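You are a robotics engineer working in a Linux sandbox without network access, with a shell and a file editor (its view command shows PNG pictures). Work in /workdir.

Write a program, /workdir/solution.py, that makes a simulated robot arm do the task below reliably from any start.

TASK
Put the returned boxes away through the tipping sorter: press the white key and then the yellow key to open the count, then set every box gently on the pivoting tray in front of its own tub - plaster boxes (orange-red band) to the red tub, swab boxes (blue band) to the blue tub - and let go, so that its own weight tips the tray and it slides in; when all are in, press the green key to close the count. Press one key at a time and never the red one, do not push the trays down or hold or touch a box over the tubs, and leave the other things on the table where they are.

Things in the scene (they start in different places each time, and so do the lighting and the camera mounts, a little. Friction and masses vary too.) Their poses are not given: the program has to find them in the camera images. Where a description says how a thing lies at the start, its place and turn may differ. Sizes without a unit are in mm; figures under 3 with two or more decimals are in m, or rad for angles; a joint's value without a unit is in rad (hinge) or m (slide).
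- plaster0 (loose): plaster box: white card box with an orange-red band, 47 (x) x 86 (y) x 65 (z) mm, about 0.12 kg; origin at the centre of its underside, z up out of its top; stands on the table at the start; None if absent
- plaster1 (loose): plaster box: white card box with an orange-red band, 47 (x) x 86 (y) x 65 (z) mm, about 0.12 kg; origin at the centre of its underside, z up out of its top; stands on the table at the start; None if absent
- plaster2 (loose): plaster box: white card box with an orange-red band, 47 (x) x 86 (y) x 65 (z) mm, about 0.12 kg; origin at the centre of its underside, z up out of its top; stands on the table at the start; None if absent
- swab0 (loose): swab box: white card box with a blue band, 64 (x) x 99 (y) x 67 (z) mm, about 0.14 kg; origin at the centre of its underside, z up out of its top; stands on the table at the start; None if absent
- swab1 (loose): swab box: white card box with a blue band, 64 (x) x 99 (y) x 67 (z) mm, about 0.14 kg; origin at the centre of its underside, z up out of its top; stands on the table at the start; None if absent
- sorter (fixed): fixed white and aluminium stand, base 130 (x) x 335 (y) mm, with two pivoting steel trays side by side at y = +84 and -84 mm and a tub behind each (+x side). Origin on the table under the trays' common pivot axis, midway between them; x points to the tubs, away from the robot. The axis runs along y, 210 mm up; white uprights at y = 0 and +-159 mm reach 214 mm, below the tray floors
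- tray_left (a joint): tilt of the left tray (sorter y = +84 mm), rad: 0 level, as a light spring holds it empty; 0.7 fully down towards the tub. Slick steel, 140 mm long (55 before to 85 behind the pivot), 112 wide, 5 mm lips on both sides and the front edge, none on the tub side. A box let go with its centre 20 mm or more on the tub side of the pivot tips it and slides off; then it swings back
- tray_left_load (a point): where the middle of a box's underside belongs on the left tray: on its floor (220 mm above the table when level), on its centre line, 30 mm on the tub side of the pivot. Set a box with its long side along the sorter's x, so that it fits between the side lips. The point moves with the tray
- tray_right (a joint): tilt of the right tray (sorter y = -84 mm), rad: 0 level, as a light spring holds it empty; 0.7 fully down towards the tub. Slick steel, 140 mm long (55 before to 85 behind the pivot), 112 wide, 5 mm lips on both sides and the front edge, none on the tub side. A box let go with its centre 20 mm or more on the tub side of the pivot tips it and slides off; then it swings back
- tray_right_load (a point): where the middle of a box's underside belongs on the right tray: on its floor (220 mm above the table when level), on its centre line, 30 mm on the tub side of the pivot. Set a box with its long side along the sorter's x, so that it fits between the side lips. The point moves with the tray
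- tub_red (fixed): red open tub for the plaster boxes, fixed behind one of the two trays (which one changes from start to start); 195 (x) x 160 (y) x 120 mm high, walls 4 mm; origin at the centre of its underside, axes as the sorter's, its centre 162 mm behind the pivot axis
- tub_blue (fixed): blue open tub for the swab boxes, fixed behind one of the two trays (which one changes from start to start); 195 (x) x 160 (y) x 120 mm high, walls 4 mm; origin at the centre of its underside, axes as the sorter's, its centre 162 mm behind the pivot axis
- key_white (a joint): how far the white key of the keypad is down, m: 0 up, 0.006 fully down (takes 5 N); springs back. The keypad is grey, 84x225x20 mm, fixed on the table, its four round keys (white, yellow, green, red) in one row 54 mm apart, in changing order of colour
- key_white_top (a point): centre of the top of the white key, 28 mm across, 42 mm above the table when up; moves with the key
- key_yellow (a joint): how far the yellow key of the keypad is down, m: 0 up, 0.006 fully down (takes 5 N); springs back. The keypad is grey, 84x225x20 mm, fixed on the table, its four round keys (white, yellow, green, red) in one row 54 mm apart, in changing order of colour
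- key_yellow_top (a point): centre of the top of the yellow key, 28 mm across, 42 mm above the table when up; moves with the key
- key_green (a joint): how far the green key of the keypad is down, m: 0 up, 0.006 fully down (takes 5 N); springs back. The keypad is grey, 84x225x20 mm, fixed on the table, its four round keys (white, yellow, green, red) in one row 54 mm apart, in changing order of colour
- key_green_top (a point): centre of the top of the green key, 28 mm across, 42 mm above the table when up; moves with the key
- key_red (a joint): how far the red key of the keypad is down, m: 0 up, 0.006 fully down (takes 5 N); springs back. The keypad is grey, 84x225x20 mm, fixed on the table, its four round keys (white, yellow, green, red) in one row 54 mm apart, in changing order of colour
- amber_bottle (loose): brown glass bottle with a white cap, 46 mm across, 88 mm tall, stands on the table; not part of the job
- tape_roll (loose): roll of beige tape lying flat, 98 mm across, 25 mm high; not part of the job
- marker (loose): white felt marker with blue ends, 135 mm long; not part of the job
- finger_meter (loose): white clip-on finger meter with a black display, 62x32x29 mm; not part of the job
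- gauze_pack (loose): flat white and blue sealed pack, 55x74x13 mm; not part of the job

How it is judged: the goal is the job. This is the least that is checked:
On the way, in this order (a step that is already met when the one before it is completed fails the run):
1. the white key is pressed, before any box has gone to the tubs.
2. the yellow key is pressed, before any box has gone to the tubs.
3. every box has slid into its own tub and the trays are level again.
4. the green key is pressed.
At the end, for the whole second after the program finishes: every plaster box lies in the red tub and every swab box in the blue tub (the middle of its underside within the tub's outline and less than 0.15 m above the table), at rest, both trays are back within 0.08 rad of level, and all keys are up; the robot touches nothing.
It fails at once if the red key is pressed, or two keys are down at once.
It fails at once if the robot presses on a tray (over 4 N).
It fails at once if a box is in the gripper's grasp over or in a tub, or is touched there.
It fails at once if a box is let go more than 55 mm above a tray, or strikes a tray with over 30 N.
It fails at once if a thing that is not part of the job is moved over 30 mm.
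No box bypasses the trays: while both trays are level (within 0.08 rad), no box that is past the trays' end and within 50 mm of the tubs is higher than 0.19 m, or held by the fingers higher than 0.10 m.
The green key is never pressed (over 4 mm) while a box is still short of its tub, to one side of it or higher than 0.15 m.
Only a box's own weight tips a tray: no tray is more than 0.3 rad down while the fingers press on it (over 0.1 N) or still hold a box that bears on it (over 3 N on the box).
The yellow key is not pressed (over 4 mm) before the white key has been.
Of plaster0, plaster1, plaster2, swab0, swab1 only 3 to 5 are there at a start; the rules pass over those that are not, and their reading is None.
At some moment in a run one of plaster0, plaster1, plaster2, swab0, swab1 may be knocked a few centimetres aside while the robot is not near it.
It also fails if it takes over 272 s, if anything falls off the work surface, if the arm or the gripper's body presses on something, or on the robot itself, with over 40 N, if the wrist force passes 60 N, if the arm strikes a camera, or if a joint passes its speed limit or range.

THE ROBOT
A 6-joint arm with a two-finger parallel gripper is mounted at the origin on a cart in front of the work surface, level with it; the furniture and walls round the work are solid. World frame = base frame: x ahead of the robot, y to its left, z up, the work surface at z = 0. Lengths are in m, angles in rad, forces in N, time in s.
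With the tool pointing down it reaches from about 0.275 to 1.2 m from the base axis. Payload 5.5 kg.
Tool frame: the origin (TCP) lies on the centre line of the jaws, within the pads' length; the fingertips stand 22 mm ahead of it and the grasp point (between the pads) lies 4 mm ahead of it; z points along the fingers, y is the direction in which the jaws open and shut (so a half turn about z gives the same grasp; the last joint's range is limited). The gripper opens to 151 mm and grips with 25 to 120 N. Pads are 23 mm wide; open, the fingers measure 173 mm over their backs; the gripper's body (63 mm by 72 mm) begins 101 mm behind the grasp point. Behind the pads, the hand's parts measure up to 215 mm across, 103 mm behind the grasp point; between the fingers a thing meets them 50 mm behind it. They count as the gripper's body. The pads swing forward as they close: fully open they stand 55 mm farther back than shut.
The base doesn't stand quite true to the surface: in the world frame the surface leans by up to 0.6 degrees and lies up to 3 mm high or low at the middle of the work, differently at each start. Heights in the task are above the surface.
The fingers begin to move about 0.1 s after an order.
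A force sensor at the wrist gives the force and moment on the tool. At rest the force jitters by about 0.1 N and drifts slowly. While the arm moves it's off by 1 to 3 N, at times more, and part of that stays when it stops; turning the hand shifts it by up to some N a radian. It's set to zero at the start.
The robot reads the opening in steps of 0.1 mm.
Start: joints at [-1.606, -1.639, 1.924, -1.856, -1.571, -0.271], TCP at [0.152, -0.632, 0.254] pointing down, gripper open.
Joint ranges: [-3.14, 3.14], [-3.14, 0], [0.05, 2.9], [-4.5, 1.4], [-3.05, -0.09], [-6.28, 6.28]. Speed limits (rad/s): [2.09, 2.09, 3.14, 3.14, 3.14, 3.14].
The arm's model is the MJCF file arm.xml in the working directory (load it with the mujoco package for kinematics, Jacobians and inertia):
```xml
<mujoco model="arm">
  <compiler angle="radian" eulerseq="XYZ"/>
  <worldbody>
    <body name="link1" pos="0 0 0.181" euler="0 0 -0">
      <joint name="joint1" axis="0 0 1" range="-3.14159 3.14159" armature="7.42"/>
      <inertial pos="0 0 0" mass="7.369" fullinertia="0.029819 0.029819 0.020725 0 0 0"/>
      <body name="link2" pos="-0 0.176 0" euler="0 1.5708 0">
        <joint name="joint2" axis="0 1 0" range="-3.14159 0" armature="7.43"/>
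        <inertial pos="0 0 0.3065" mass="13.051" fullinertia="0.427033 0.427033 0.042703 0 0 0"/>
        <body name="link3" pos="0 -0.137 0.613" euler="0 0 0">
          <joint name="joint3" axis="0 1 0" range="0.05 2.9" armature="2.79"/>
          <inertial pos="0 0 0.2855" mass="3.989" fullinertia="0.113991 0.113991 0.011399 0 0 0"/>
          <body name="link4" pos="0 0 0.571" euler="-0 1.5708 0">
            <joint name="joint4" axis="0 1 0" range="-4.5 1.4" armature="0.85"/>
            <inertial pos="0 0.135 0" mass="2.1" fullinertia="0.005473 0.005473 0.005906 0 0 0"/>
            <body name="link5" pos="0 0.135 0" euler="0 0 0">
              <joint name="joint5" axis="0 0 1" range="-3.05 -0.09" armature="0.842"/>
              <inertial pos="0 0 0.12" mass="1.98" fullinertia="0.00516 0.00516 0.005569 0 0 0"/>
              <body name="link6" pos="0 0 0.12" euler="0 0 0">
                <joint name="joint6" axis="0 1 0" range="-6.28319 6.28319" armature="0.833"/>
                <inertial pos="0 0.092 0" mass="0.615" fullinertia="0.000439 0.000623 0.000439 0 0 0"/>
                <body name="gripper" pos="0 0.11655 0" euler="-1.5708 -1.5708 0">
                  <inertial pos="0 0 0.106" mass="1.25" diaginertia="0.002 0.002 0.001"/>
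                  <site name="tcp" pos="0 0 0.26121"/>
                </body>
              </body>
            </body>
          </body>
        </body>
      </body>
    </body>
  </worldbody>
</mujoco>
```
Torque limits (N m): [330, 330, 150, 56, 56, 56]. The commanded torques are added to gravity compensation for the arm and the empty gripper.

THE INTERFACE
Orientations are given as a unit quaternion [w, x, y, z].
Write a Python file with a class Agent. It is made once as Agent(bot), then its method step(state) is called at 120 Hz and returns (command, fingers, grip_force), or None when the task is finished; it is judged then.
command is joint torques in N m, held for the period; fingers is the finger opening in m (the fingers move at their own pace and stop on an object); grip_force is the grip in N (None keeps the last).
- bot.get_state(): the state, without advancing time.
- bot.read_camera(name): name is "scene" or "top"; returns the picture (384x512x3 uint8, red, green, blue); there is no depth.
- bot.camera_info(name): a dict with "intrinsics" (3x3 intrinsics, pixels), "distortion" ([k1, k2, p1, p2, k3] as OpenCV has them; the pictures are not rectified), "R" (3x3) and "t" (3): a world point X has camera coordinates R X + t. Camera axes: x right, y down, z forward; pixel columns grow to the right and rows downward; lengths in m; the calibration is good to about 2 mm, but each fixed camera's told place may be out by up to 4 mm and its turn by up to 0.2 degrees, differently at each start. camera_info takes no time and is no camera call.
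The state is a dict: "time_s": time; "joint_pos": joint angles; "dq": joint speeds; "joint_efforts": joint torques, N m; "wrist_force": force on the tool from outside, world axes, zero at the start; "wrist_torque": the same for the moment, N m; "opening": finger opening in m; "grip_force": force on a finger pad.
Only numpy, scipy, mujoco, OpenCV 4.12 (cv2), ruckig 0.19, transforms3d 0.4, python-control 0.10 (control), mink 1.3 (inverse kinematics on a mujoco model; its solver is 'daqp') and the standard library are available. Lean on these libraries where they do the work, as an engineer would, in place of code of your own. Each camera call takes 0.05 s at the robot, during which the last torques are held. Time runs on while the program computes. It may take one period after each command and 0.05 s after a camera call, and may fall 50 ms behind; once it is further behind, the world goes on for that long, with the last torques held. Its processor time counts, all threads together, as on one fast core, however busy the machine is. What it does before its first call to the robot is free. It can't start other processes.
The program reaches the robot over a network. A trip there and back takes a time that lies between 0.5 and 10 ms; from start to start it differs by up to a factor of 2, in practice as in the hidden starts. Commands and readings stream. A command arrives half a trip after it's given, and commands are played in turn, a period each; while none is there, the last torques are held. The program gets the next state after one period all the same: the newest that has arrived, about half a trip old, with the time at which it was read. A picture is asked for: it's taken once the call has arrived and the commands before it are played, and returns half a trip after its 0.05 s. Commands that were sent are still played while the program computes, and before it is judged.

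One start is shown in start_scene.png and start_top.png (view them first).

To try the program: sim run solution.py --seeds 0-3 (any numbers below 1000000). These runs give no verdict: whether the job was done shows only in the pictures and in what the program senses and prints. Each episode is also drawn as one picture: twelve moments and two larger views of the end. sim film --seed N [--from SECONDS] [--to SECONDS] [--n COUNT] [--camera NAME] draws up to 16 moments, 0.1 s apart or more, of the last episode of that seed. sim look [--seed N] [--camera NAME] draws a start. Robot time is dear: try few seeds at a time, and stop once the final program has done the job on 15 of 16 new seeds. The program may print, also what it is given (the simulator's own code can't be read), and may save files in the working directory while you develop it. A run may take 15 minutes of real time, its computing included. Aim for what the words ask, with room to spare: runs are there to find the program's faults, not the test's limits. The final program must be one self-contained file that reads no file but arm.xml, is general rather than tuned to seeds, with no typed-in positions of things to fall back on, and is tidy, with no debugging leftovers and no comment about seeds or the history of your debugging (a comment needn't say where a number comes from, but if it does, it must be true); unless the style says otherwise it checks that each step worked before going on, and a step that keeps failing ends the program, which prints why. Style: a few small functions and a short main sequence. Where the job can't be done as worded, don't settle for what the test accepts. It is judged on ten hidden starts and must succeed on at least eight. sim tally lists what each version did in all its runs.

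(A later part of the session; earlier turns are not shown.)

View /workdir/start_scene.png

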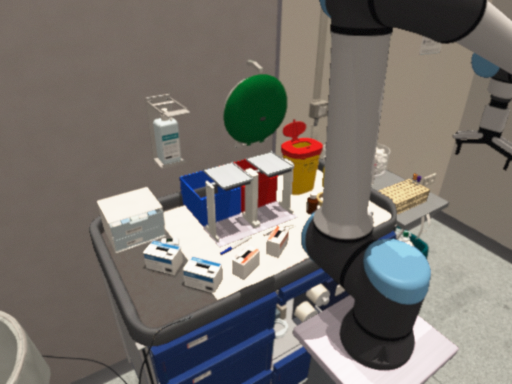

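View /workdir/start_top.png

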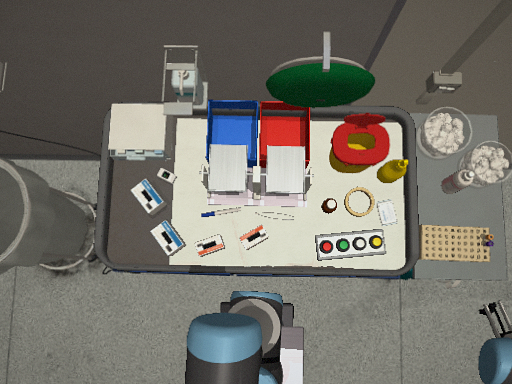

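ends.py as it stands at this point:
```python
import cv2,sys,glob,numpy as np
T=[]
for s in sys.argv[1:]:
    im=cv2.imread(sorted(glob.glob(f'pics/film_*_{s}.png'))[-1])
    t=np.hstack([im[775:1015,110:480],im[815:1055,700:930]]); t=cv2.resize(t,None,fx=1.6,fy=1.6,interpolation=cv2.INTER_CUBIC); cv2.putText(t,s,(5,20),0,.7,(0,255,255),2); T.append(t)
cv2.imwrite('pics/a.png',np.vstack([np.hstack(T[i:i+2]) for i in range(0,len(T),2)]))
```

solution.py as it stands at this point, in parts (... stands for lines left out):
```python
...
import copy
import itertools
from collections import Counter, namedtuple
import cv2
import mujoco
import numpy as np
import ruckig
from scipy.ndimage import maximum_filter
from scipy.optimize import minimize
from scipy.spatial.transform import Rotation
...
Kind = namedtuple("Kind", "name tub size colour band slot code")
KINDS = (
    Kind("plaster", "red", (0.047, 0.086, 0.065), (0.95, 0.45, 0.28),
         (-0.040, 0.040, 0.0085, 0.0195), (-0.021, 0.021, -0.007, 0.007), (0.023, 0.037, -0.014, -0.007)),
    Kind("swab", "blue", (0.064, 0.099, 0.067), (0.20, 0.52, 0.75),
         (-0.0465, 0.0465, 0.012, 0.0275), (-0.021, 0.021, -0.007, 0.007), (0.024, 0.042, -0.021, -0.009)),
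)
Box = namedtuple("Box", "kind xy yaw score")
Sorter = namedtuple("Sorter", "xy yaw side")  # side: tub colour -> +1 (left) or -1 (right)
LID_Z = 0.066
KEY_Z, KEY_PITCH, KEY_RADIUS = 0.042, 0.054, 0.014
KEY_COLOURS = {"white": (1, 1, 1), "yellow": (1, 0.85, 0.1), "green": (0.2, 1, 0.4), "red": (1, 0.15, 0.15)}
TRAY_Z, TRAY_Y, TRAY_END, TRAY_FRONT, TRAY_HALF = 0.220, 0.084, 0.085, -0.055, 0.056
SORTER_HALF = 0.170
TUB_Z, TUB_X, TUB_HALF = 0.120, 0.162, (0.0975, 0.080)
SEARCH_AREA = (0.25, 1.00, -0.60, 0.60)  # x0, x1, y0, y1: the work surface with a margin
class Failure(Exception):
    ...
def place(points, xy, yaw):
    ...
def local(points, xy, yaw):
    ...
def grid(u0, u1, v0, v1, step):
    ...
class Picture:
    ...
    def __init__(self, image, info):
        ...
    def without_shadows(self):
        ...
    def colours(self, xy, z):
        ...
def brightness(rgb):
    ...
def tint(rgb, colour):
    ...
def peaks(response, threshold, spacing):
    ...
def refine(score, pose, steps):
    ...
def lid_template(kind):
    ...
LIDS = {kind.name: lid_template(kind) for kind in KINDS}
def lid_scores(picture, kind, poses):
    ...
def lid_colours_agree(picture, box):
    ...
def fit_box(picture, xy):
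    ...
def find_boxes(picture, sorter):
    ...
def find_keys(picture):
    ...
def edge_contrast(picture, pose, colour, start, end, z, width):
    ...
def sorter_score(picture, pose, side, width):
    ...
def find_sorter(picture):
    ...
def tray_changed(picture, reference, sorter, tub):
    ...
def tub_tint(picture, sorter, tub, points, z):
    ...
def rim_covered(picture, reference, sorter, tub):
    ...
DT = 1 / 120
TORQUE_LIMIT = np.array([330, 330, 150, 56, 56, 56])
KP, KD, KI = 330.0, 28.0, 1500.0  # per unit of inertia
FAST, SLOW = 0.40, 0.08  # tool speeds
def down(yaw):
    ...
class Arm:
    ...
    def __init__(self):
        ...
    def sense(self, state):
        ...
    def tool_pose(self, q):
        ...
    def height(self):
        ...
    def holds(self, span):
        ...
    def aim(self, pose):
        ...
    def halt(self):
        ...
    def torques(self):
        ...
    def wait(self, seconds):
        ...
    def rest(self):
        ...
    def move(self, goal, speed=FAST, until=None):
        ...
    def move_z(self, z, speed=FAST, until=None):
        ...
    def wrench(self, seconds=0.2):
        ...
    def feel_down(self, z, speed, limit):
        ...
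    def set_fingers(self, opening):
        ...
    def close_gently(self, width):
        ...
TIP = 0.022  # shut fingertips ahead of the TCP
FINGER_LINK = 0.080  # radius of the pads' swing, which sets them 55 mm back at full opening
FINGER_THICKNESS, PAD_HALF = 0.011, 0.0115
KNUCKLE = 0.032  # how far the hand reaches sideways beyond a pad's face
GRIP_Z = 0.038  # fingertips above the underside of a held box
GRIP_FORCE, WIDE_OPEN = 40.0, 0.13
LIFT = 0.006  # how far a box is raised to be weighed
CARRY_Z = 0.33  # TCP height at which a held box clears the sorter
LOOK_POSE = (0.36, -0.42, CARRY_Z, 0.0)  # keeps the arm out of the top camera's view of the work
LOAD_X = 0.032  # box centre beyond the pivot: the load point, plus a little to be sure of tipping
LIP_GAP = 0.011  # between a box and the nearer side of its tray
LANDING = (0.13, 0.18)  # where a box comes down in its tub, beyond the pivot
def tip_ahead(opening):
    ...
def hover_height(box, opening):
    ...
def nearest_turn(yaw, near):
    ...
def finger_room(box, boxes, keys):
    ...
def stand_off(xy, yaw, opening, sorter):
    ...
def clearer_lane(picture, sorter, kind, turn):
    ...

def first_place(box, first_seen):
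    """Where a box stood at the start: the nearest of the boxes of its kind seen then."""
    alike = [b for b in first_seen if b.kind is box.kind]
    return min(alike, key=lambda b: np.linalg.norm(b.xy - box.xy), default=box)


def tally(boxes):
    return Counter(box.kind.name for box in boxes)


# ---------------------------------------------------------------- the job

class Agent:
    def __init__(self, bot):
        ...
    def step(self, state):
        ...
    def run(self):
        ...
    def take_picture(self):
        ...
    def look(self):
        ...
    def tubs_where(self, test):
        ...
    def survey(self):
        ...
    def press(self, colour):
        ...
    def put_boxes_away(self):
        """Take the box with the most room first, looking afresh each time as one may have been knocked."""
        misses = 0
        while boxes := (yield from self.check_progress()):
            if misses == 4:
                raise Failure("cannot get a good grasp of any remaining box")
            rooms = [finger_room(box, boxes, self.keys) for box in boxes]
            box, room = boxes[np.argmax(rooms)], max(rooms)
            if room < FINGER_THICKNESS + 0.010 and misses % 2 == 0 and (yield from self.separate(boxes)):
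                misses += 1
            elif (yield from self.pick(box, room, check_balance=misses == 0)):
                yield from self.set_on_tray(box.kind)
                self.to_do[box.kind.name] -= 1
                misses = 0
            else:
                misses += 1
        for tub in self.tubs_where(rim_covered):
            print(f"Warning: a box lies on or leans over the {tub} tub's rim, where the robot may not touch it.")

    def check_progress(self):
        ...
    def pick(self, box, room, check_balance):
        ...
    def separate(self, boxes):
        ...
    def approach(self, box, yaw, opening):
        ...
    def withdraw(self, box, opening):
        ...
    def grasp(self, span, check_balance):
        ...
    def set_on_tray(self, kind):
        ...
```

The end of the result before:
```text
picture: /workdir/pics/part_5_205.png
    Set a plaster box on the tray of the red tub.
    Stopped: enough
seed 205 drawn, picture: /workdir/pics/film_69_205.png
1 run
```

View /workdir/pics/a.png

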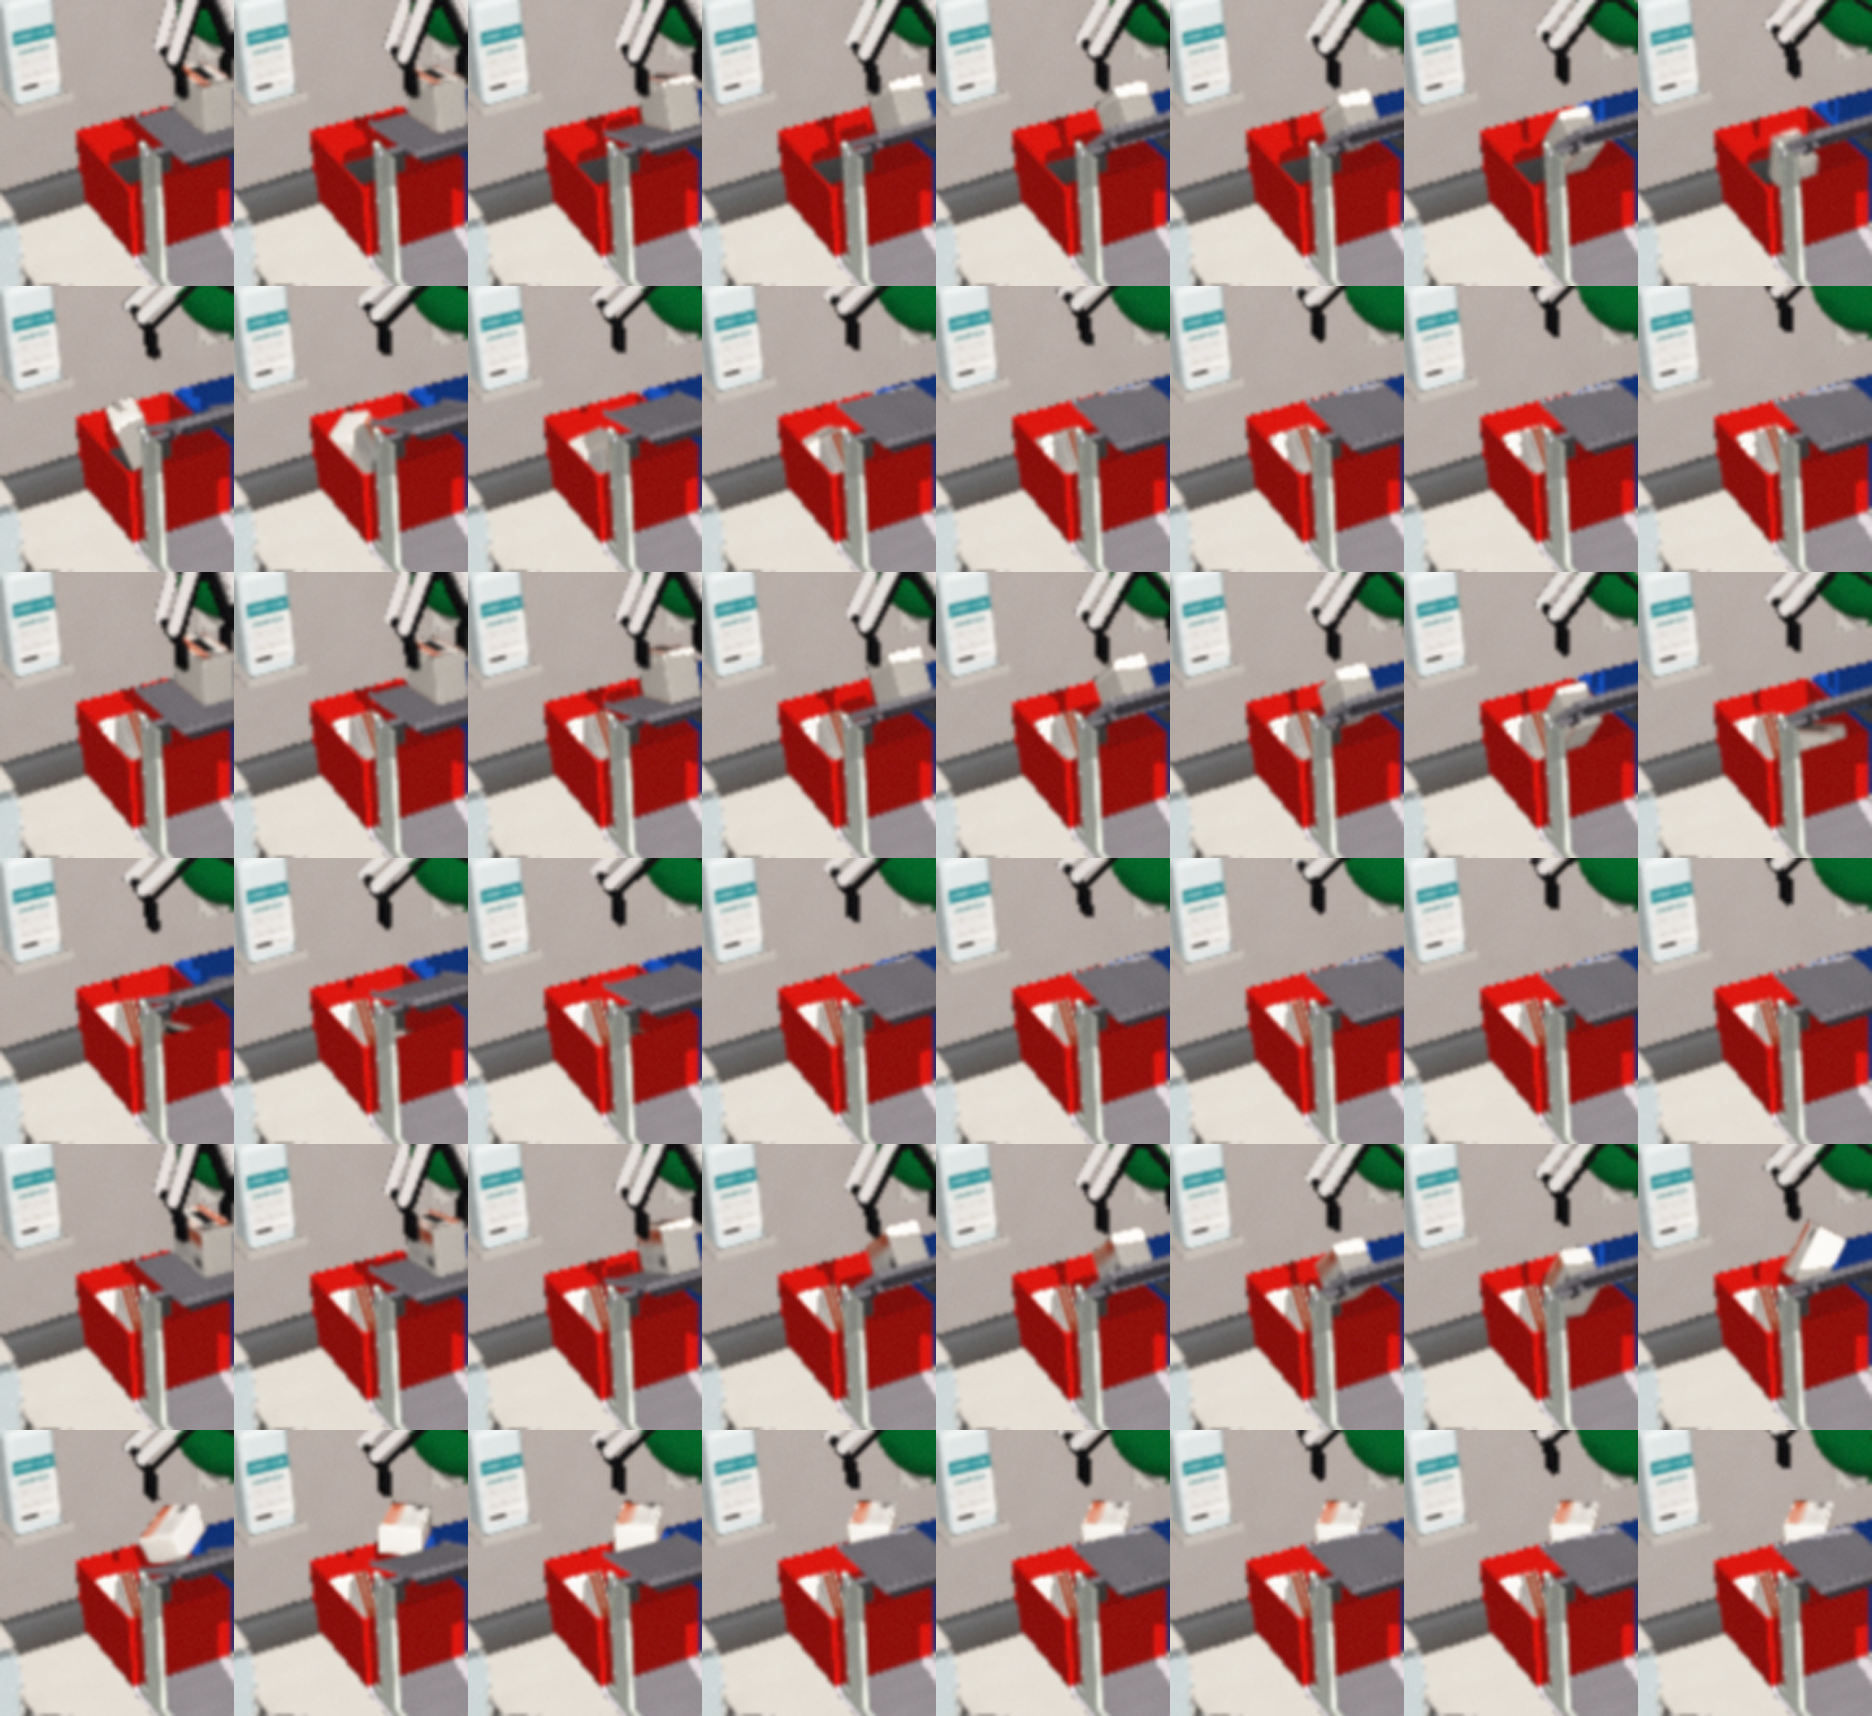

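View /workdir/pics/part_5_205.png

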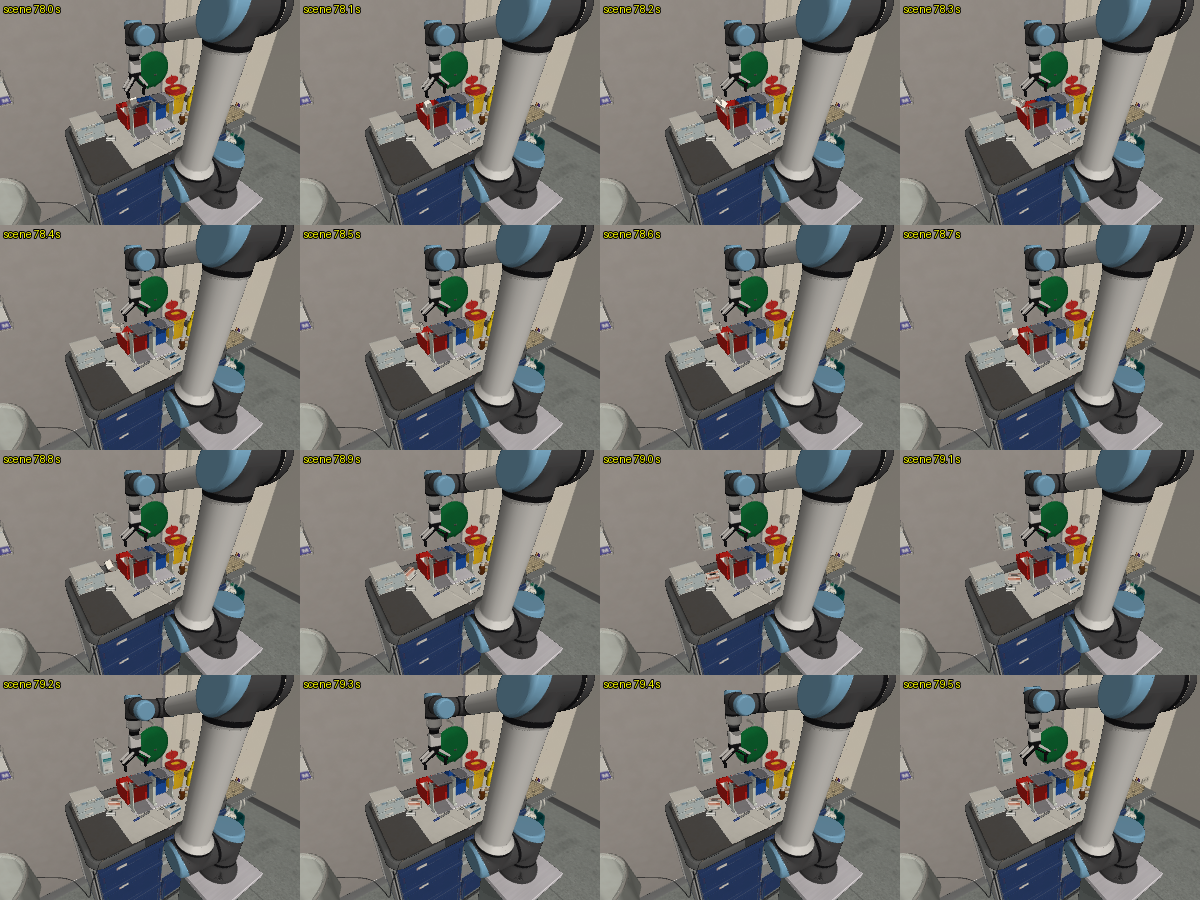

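```bash
cd /workdir; cat > rep4.py <<'E'
import mujoco,numpy as np,sys,pickle
from multiprocessing import Pool
mujoco.set_mju_user_warning(lambda m:None)
SZ={'p':((.047,.086,.065),.12,3),'s':((.064,.099,.067),.14,2)}
def params(s):
    r=np.random.default_rng(s+10**6); dt=r.choice([1/480,1/960,1/600])
    return dict(dt=dt,tc=r.uniform(2*dt,.006),dr=r.uniform(.15,1),mu=r.uniform(.3,1.2),mt=r.uniform(.08,.3),imp=r.choice([1,10]),si=r.choice(['.9 .95 .001','.99 .999 .001']),mesh=r.random()<.5,cone=r.choice(['elliptic','pyramidal']),damp=r.uniform(.0005,.003),I=r.uniform(.5e-4,3e-4),cz=r.uniform(.42,.5))
def build(P,r,size,m0,n):
    w,l,h=size; mu=P['mu']*r.uniform(.75,1.25); mt=P['mt']*r.uniform(.8,1.2); I=P['I']
    V=' '.join(f'{a*l/2} {b*w/2} {c*h}' for a in(-1,1) for b in(-1,1) for c in (0,1))
    G='<geom type="mesh" mesh="b"/>' if P['mesh'] else f'<geom type="box" size="{l/2} {w/2} {h/2}" pos="0 0 {h/2}"/>'
    boxes=''.join(f'<body pos="{1+i*.3} 0 0"><freejoint/><inertial pos="0 0 {h*P["cz"]}" mass="{(mm:=m0*r.uniform(.75,1.3))}" diaginertia="{mm*(w*w+h*h)/12} {mm*(l*l+h*h)/12} {mm*(w*w+l*l)/12}"/>{G}</body>' for i in range(n))
    T=f'priority="1" friction="{mt}" solref=".005 1"'
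    return mujoco.MjModel.from_xml_string(f'''<mujoco><compiler angle="radian"/><asset><mesh name="b" vertex="{V}"/></asset><option timestep="{P['dt']}" cone="{P['cone']}" impratio="{P['imp']}" integrator="implicitfast"/><default><geom solref="{P['tc']} {P['dr']}" solimp="{P['si']}" friction="{mu}"/></default><worldbody><geom type="plane" size="3 3 .1"/>
<body pos="0 0 .21"><joint axis="0 1 0" range="0 .7" solreflimit=".006 1" stiffness=".009" springref="-.6" damping="{P['damp']}"/><inertial pos="0 0 0" mass=".1" diaginertia="{I} {I} {I}"/>
<geom type="box" size=".07 .056 .002" pos=".015 0 .008" {T}/>
<geom type="box" size=".07 .001 .0025" pos=".015 .055 .0125" {T}/><geom type="box" size=".07 .001 .0025" pos=".015 -.055 .0125" {T}/></body>
<body pos=".162 0 0"><geom type="box" size=".0975 .08 .002" pos="0 0 .002"/><geom type="box" size=".002 .08 .06" pos=".0955 0 .06"/><geom type="box" size=".002 .08 .06" pos="-.0955 0 .06"/><geom type="box" size=".0975 .002 .06" pos="0 .078 .06"/><geom type="box" size=".0975 .002 .06" pos="0 -.078 .06"/></body>{boxes}</worldbody></mujoco>''')
def drop(m,d,r,i,x,y,yaw=0,T=1.6):
    yaw+=r.normal(0,.012); q=d.qpos[1+7*i:8+7*i]
    q[:]=[x+r.normal(0,.002),y,.2202,np.cos(yaw/2),0,0,np.sin(yaw/2)]; d.qvel[1+6*i:7+6*i]=0; d.qvel[4+6*i:7+6*i]=r.normal(0,.1,3)
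    mujoco.mj_step(m,d,int(T/m.opt.timestep))
def stats(s):
    P=params(s); out=[]
    for k in 'ps':
        R=[]
        for j in range(12):
            r=np.random.default_rng(j); m=build(P,r,*SZ[k][:2],1); d=mujoco.MjData(m); drop(m,d,r,0,.032,.012)
            R.append((d.xipos[3,0]<.15,d.xmat[3][8]>.9,abs(d.xmat[3][6])>.9,abs(d.xipos[3,1]-.012),abs(d.xipos[3,1])>.08 or d.xipos[3,0]>.26))
        out+=list(np.mean(np.array(R,float),0))
    return out
if __name__=='__main__':
  with Pool(4) as p: S=np.array(p.map(stats,range(1500),10))
  obs=np.array([.55,.3,.55,.018,0,.05,0,.95,.018,0]); sc=np.array([.17,.15,.2,.007,.04,.12,.1,.15,.007,.04])
  D=(((S-obs)/sc)**2).sum(1); o=np.argsort(D)[:20]; pickle.dump(o,open('best.pkl','wb'))
  for i in o: print(round(D[i],1),S[i].round(2),{k:(round(float(v),4) if not isinstance(v,str) else str(v)) for k,v in params(i).items()})
E
time python rep4.py
```

```text
2.7 [0.33 0.25 0.58 0.02 0.   0.08 0.   0.83 0.02 0.  ] {'dt': 0.0021, 'tc': 0.0057, 'dr': 0.495, 'mu': 0.3813, 'mt': 0.0927, 'imp': 10.0, 'si': '.9 .95 .001', 'mesh': 1.0, 'cone': 'pyramidal', 'damp': 0.0022, 'I': 0.0001, 'cz': 0.4964}
3.0 [0.33 0.25 0.67 0.01 0.   0.   0.   0.92 0.01 0.  ] {'dt': 0.0017, 'tc': 0.0058, 'dr': 0.3381, 'mu': 0.7033, 'mt': 0.2151, 'imp': 1.0, 'si': '.99 .999 .001', 'mesh': 0.0, 'cone': 'pyramidal', 'damp': 0.0011, 'I': 0.0001, 'cz': 0.4323}
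3.5 [0.5  0.08 0.5  0.01 0.   0.   0.   1.   0.01 0.  ] {'dt': 0.0021, 'tc': 0.0056, 'dr': 0.4726, 'mu': 0.9556, 'mt': 0.259, 'imp': 1.0, 'si': '.9 .95 .001', 'mesh': 1.0, 'cone': 'elliptic', 'damp': 0.0021, 'I': 0.0003, 'cz': 0.4511}
3.8 [0.33 0.17 0.42 0.02 0.   0.08 0.   0.83 0.02 0.  ] {'dt': 0.001, 'tc': 0.0055, 'dr': 0.2372, 'mu': 0.9538, 'mt': 0.1352, 'imp': 10.0, 'si': '.99 .999 .001', 'mesh': 0.0, 'cone': 'pyramidal', 'damp': 0.0009, 'I': 0.0001, 'cz': 0.4616}
4.3 [0.67 0.08 0.58 0.02 0.   0.08 0.08 0.83 0.02 0.  ] {'dt': 0.0021, 'tc': 0.0042, 'dr': 0.4722, 'mu': 0.4058, 'mt': 0.1954, 'imp': 1.0, 'si': '.99 .999 .001', 'mesh': 0.0, 'cone': 'elliptic', 'damp': 0.0026, 'I': 0.0002, 'cz': 0.4418}
4.9 [0.33 0.08 0.5  0.02 0.   0.   0.   0.92 0.01 0.  ] {'dt': 0.001, 'tc': 0.005, 'dr': 0.2743, 'mu': 1.1397, 'mt': 0.2817, 'imp': 10.0, 'si': '.9 .95 .001', 'mesh': 1.0, 'cone': 'elliptic', 'damp': 0.0016, 'I': 0.0003, 'cz': 0.4968}
5.0 [0.25 0.17 0.67 0.02 0.   0.   0.   0.92 0.01 0.  ] {'dt': 0.001, 'tc': 0.0055, 'dr': 0.267, 'mu': 0.4967, 'mt': 0.149, 'imp': 10.0, 'si': '.9 .95 .001', 'mesh': 0.0, 'cone': 'pyramidal', 'damp': 0.001, 'I': 0.0002, 'cz': 0.4723}
5.0 [0.33 0.17 0.5  0.02 0.   0.17 0.08 0.92 0.01 0.  ] {'dt': 0.001, 'tc': 0.0029, 'dr': 0.354, 'mu': 1.0456, 'mt': 0.2732, 'imp': 1.0, 'si': '.99 .999 .001', 'mesh': 1.0, 'cone': 'pyramidal', 'damp': 0.0011, 'I': 0.0001, 'cz': 0.4768}
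5.0 [0.5  0.42 0.5  0.02 0.   0.25 0.08 0.83 0.01 0.  ] {'dt': 0.0017, 'tc': 0.0058, 'dr': 0.3201, 'mu': 0.5353, 'mt': 0.1396, 'imp': 1.0, 'si': '.99 .999 .001', 'mesh': 1.0, 'cone': 'pyramidal', 'damp': 0.0024, 'I': 0.0001, 'cz': 0.4996}
5.1 [0.58 0.33 0.67 0.02 0.   0.25 0.   0.83 0.01 0.  ] {'dt': 0.0017, 'tc': 0.0046, 'dr': 0.3198, 'mu': 0.4953, 'mt': 0.1914, 'imp': 10.0, 'si': '.99 .999 .001', 'mesh': 0.0, 'cone': 'pyramidal', 'damp': 0.0013, 'I': 0.0003, 'cz': 0.4619}
6.0 [0.25 0.17 0.5  0.02 0.   0.08 0.08 0.83 0.01 0.  ] {'dt': 0.0021, 'tc': 0.0059, 'dr': 0.31, 'mu': 0.9714, 'mt': 0.1418, 'imp': 1.0, 'si': '.9 .95 .001', 'mesh': 0.0, 'cone': 'pyramidal', 'damp': 0.0029, 'I': 0.0002, 'cz': 0.4636}
6.1 [0.58 0.17 0.5  0.01 0.   0.17 0.   0.67 0.02 0.  ] {'dt': 0.001, 'tc': 0.0042, 'dr': 0.2694, 'mu': 0.6262, 'mt': 0.2912, 'imp': 10.0, 'si': '.9 .95 .001', 'mesh': 1.0, 'cone': 'pyramidal', 'damp': 0.0014, 'I': 0.0002, 'cz': 0.4574}
6.2 [0.33 0.08 0.58 0.02 0.   0.17 0.08 0.83 0.02 0.  ] {'dt': 0.0017, 'tc': 0.0051, 'dr': 0.304, 'mu': 1.1405, 'mt': 0.1067, 'imp': 10.0, 'si': '.99 .999 .001', 'mesh': 0.0, 'cone': 'elliptic', 'damp': 0.0009, 'I': 0.0002, 'cz': 0.4924}
6.2 [0.25 0.08 0.67 0.01 0.   0.   0.   0.92 0.01 0.  ] {'dt': 0.001, 'tc': 0.0054, 'dr': 0.2722, 'mu': 1.1696, 'mt': 0.2946, 'imp': 1.0, 'si': '.9 .95 .001', 'mesh': 0.0, 'cone': 'pyramidal', 'damp': 0.0022, 'I': 0.0002, 'cz': 0.4426}
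6.5 [0.25 0.17 0.67 0.02 0.   0.08 0.   1.   0.01 0.  ] {'dt': 0.0021, 'tc': 0.0058, 'dr': 0.3743, 'mu': 0.3486, 'mt': 0.2088, 'imp': 10.0, 'si': '.9 .95 .001', 'mesh': 0.0, 'cone': 'elliptic', 'damp': 0.0024, 'I': 0.0002, 'cz': 0.4689}
6.5 [0.25 0.08 0.5  0.02 0.   0.08 0.08 0.92 0.01 0.  ] {'dt': 0.001, 'tc': 0.0043, 'dr': 0.2539, 'mu': 0.3614, 'mt': 0.2126, 'imp': 1.0, 'si': '.9 .95 .001', 'mesh': 0.0, 'cone': 'pyramidal', 'damp': 0.0017, 'I': 0.0001, 'cz': 0.4281}
6.8 [0.42 0.08 0.5  0.02 0.   0.08 0.   0.67 0.02 0.  ] {'dt': 0.001, 'tc': 0.0057, 'dr': 0.1916, 'mu': 0.9207, 'mt': 0.2609, 'imp': 1.0, 'si': '.9 .95 .001', 'mesh': 1.0, 'cone': 'elliptic', 'damp': 0.0012, 'I': 0.0001, 'cz': 0.477}
7.2 [0.5  0.08 0.5  0.01 0.   0.25 0.08 0.83 0.02 0.  ] {'dt': 0.0021, 'tc': 0.0052, 'dr': 0.4417, 'mu': 0.763, 'mt': 0.2419, 'imp': 1.0, 'si': '.9 .95 .001', 'mesh': 1.0, 'cone': 'elliptic', 'damp': 0.003, 'I': 0.0002, 'cz': 0.454}
7.3 [0.42 0.17 0.5  0.02 0.   0.17 0.17 0.83 0.01 0.  ] {'dt': 0.0017, 'tc': 0.006, 'dr': 0.2982, 'mu': 0.8084, 'mt': 0.2384, 'imp': 10.0, 'si': '.9 .95 .001', 'mesh': 0.0, 'cone': 'elliptic', 'damp': 0.0008, 'I': 0.0001, 'cz': 0.4344}
7.6 [0.33 0.17 0.42 0.01 0.   0.17 0.08 0.75 0.01 0.  ] {'dt': 0.0021, 'tc': 0.0043, 'dr': 0.5105, 'mu': 0.4353, 'mt': 0.2442, 'imp': 10.0, 'si': '.9 .95 .001', 'mesh': 0.0, 'cone': 'elliptic', 'damp': 0.003, 'I': 0.0001, 'cz': 0.4973}

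real	1m45.427s
user	6m51.918s
sys	0m2.372s
```

```bash
cd /workdir; cat > rep5.py <<'E'
from rep4 import *
B=pickle.load(open('best.pkl','rb'))
def occ(m,d,lane,w,z):
    g=np.zeros(1,'i4'); n=0; cam=np.array([-.27,0,1.56])
    for x in np.linspace(*z,5):
        for y in np.linspace(lane-w/2,lane+w/2,7):
            p=np.array([x,y,.065]); v=p-cam; v/=np.linalg.norm(v)
            mujoco.mj_ray(m,d,p-v*.13,v,None,1,-1,g); n+=m.geom_bodyid[g[0]]>=3
    return n/35
def trial(a):
    seed,k,Y,X,z=a; r=np.random.default_rng(seed); size,m0,n=SZ[k]
    m=build(params(B[seed%20]),r,size,m0,n); d=mujoco.MjData(m); e=r.normal(0,.002,2); out=[]
    for i in range(n):
        y=Y[i]/1e3
        if z and i and occ(m,d,-y,size[0],z)<occ(m,d,y,size[0],z)-.1: y=-y
        drop(m,d,r,i,X[i]/1e3+e[0],y+e[1])
        P=d.xpos[3:4+i]; ok=(abs(P[:,0]-.162)<.0975).all() and (abs(P[:,1])<.08).all() and (P[:,2]<.15).all() and d.qpos[0]<.08
        out+=[not ok,(not ok) or d.xipos[3:,2].max()>.115]
    return out[2:]
if __name__=='__main__':
  with Pool(4) as p:
    for c in eval(sys.argv[1]):
        R=np.array(p.map(trial,[(s,*c) for s in range(int(sys.argv[2]))],20),float)
        print(c,'[fail,bad] after 2nd, 3rd',(100*R.mean(0)).round(1),flush=True)
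E
time python rep5.py "[('p',Y,X,z) for Y,X,z in [((0,0,0),(32,)*3,0),((12,-12,12),(32,)*3,0),((21,-21,21),(32,)*3,0),((21,-21,21),(32,)*3,(.13,.18)),((21,-21,21),(32,)*3,(.128,.145)),((21,-21,21),(32,)*3,(.09,.14)),((21,-21,21),(24,)*3,(.128,.145)),((21,-21,21),(42,)*3,(.128,.145)),((21,-21,21),(52,)*3,(.128,.145)),((21,-21,0),(32,)*3,0)]]+[('s',Y,X,z) for Y,X,z in [((0,0),(32,32),0),((13,-13),(32,32),0),((13,-13),(32,32),(.13,.18)),((13,-13),(24,24),(.13,.18)),((13,-13),(42,42),(.13,.18)),((13,-13),(52,52),(.13,.18))]]" 2000
```

```text
('p', (0, 0, 0), (32, 32, 32), 0) [fail,bad] after 2nd, 3rd [ 6.6 12.4 14.8 33.1]
('p', (12, -12, 12), (32, 32, 32), 0) [fail,bad] after 2nd, 3rd [ 8.  13.3 15.6 32.4]
('p', (21, -21, 21), (32, 32, 32), 0) [fail,bad] after 2nd, 3rd [ 7.1 11.6 15.4 27.9]
('p', (21, -21, 21), (32, 32, 32), (0.13, 0.18)) [fail,bad] after 2nd, 3rd [ 6.6 10.2 14.  24. ]
('p', (21, -21, 21), (32, 32, 32), (0.128, 0.145)) [fail,bad] after 2nd, 3rd [ 6.6 10.3 13.9 24.4]
('p', (21, -21, 21), (32, 32, 32), (0.09, 0.14)) [fail,bad] after 2nd, 3rd [ 6.4 10.3 13.8 24.7]
('p', (21, -21, 21), (24, 24, 24), (0.128, 0.145)) [fail,bad] after 2nd, 3rd [ 6.   9.6 14.  24.4]
('p', (21, -21, 21), (42, 42, 42), (0.128, 0.145)) [fail,bad] after 2nd, 3rd [ 6.4 10.9 13.4 26.2]
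('p', (21, -21, 21), (52, 52, 52), (0.128, 0.145)) [fail,bad] after 2nd, 3rd [ 6.4 11.5 14.  27.6]
('p', (21, -21, 0), (32, 32, 32), 0) [fail,bad] after 2nd, 3rd [ 7.1 11.6 14.8 30.2]
('s', (0, 0), (32, 32), 0) [fail,bad] after 2nd, 3rd [15.2 38.9]
('s', (13, -13), (32, 32), 0) [fail,bad] after 2nd, 3rd [13.1 34.3]
('s', (13, -13), (32, 32), (0.13, 0.18)) [fail,bad] after 2nd, 3rd [11.9 34.2]
('s', (13, -13), (24, 24), (0.13, 0.18)) [fail,bad] after 2nd, 3rd [10.8 36.4]
('s', (13, -13), (42, 42), (0.13, 0.18)) [fail,bad] after 2nd, 3rd [12.  37.4]
('s', (13, -13), (52, 52), (0.13, 0.18)) [fail,bad] after 2nd, 3rd [12. 38.]

real	7m15.210s
user	28m44.393s
sys	0m2.394s
```

```bash
cd /workdir; cp solution.py old/v2.py; python - <<'E'
s=open('solution.py').read()
s=s.replace('''def tally(''','''def beside_tubs(box, sorter):
    """Whether a box stands back by the tubs, where the hand would meet the fittings on the wall."""
    return local(box.xy, sorter.xy, sorter.yaw)[0] > TUB_X - TUB_HALF[0]


def tally(''')
s=s.replace('''            rooms = [finger_room''','''            if any(beside_tubs(box, self.sorter) for box in boxes):
                raise Failure("a box stands beside the tubs, where the hand cannot safely reach it")
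            rooms = [finger_room''')
open('solution.py','w').write(s)
E
sim run solution.py --seeds 400-407 | grep -v -e Set -e drawn; python ends.py 400 401 402 403 404 405 406 407
```

View /workdir/pics/a.png

```text
seed 400: ran (113.23 s, 1.38 s of it while the program computed)
  peaks (forces smoothed over 0.04 s; joint_speed as a share of its limit): {'wrist_N': 10.91, 'joint_speed': 0.5}
  printed:
    Boxes on the table: {'swab': 2, 'plaster': 2}
    Pressed the white key (6.0 mm).
    Pressed the yellow key (6.0 mm).
    Pressed the green key (6.1 mm).
    Done: every box has gone off its tray and the count is closed.
seed 401: ran (86.86 s, 0.27 s of it while the program computed)
  peaks (forces smoothed over 0.04 s; joint_speed as a share of its limit): {'wrist_N': 11.69, 'joint_speed': 0.68}
  printed:
    Boxes on the table: {'plaster': 3, 'swab': 1}
    Pressed the white key (6.0 mm).
    Pressed the yellow key (6.0 mm).
    Stopped: a box stands beside the tubs, where the hand cannot safely reach it
seed 402: ran (128.4 s, 1.11 s of it while the program computed)
  peaks (forces smoothed over 0.04 s; joint_speed as a share of its limit): {'wrist_N': 11.22, 'joint_speed': 0.53}
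  printed:
    Boxes on the table: {'plaster': 3, 'swab': 2}
    Pressed the white key (6.0 mm).
    Pressed the yellow key (5.9 mm).
    Warning: a box lies on or leans over the red tub's rim, where the robot may not touch it.
    Pressed the green key (6.1 mm).
    Done: every box has gone off its tray and the count is closed.
seed 403: ran (113.22 s, 0.56 s of it while the program computed)
  peaks (forces smoothed over 0.04 s; joint_speed as a share of its limit): {'wrist_N': 11.09, 'joint_speed': 0.62}
  printed:
    Boxes on the table: {'plaster': 2, 'swab': 2}
    Pressed the white key (6.0 mm).
    Pressed the yellow key (6.0 mm).
    Pressed the green key (6.0 mm).
    Done: every box has gone off its tray and the count is closed.
seed 404: ran (90.88 s, 0.57 s of it while the program computed)
  peaks (forces smoothed over 0.04 s; joint_speed as a share of its limit): {'wrist_N': 10.76, 'joint_speed': 0.63}
  printed:
    Boxes on the table: {'plaster': 2, 'swab': 1}
    Pressed the white key (6.1 mm).
    Pressed the yellow key (6.0 mm).
    Pressed the green key (6.0 mm).
    Done: every box has gone off its tray and the count is closed.
seed 405: ran (110.67 s, 0.68 s of it while the program computed)
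  peaks (forces smoothed over 0.04 s; joint_speed as a share of its limit): {'wrist_N': 10.82, 'joint_speed': 0.63}
  printed:
    Boxes on the table: {'plaster': 2, 'swab': 2}
    Pressed the white key (6.0 mm).
    Pressed the yellow key (6.0 mm).
    Pressed the green key (5.9 mm).
    Done: every box has gone off its tray and the count is closed.
seed 406: ran (112.78 s, 0.94 s of it while the program computed)
  peaks (forces smoothed over 0.04 s; joint_speed as a share of its limit): {'wrist_N': 11.03, 'joint_speed': 0.64}
  printed:
    Boxes on the table: {'plaster': 2, 'swab': 2}
    Pressed the white key (6.1 mm).
    Pressed the yellow key (6.0 mm).
    Pressed the green key (6.0 mm).
    Done: every box has gone off its tray and the count is closed.
seed 407: ran (121.27 s, 0.78 s of it while the program computed)
  peaks (forces smoothed over 0.04 s; joint_speed as a share of its limit): {'wrist_N': 10.97, 'joint_speed': 0.5}
  printed:
    Boxes on the table: {'plaster': 2, 'swab': 2}
    Pressed the white key (6.0 mm).
    Pressed the yellow key (6.0 mm).
    A finger met something on the way down; looking again.
    Pressed the green key (6.0 mm).
    Done: every box has gone off its tray and the count is closed.
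8 run
```

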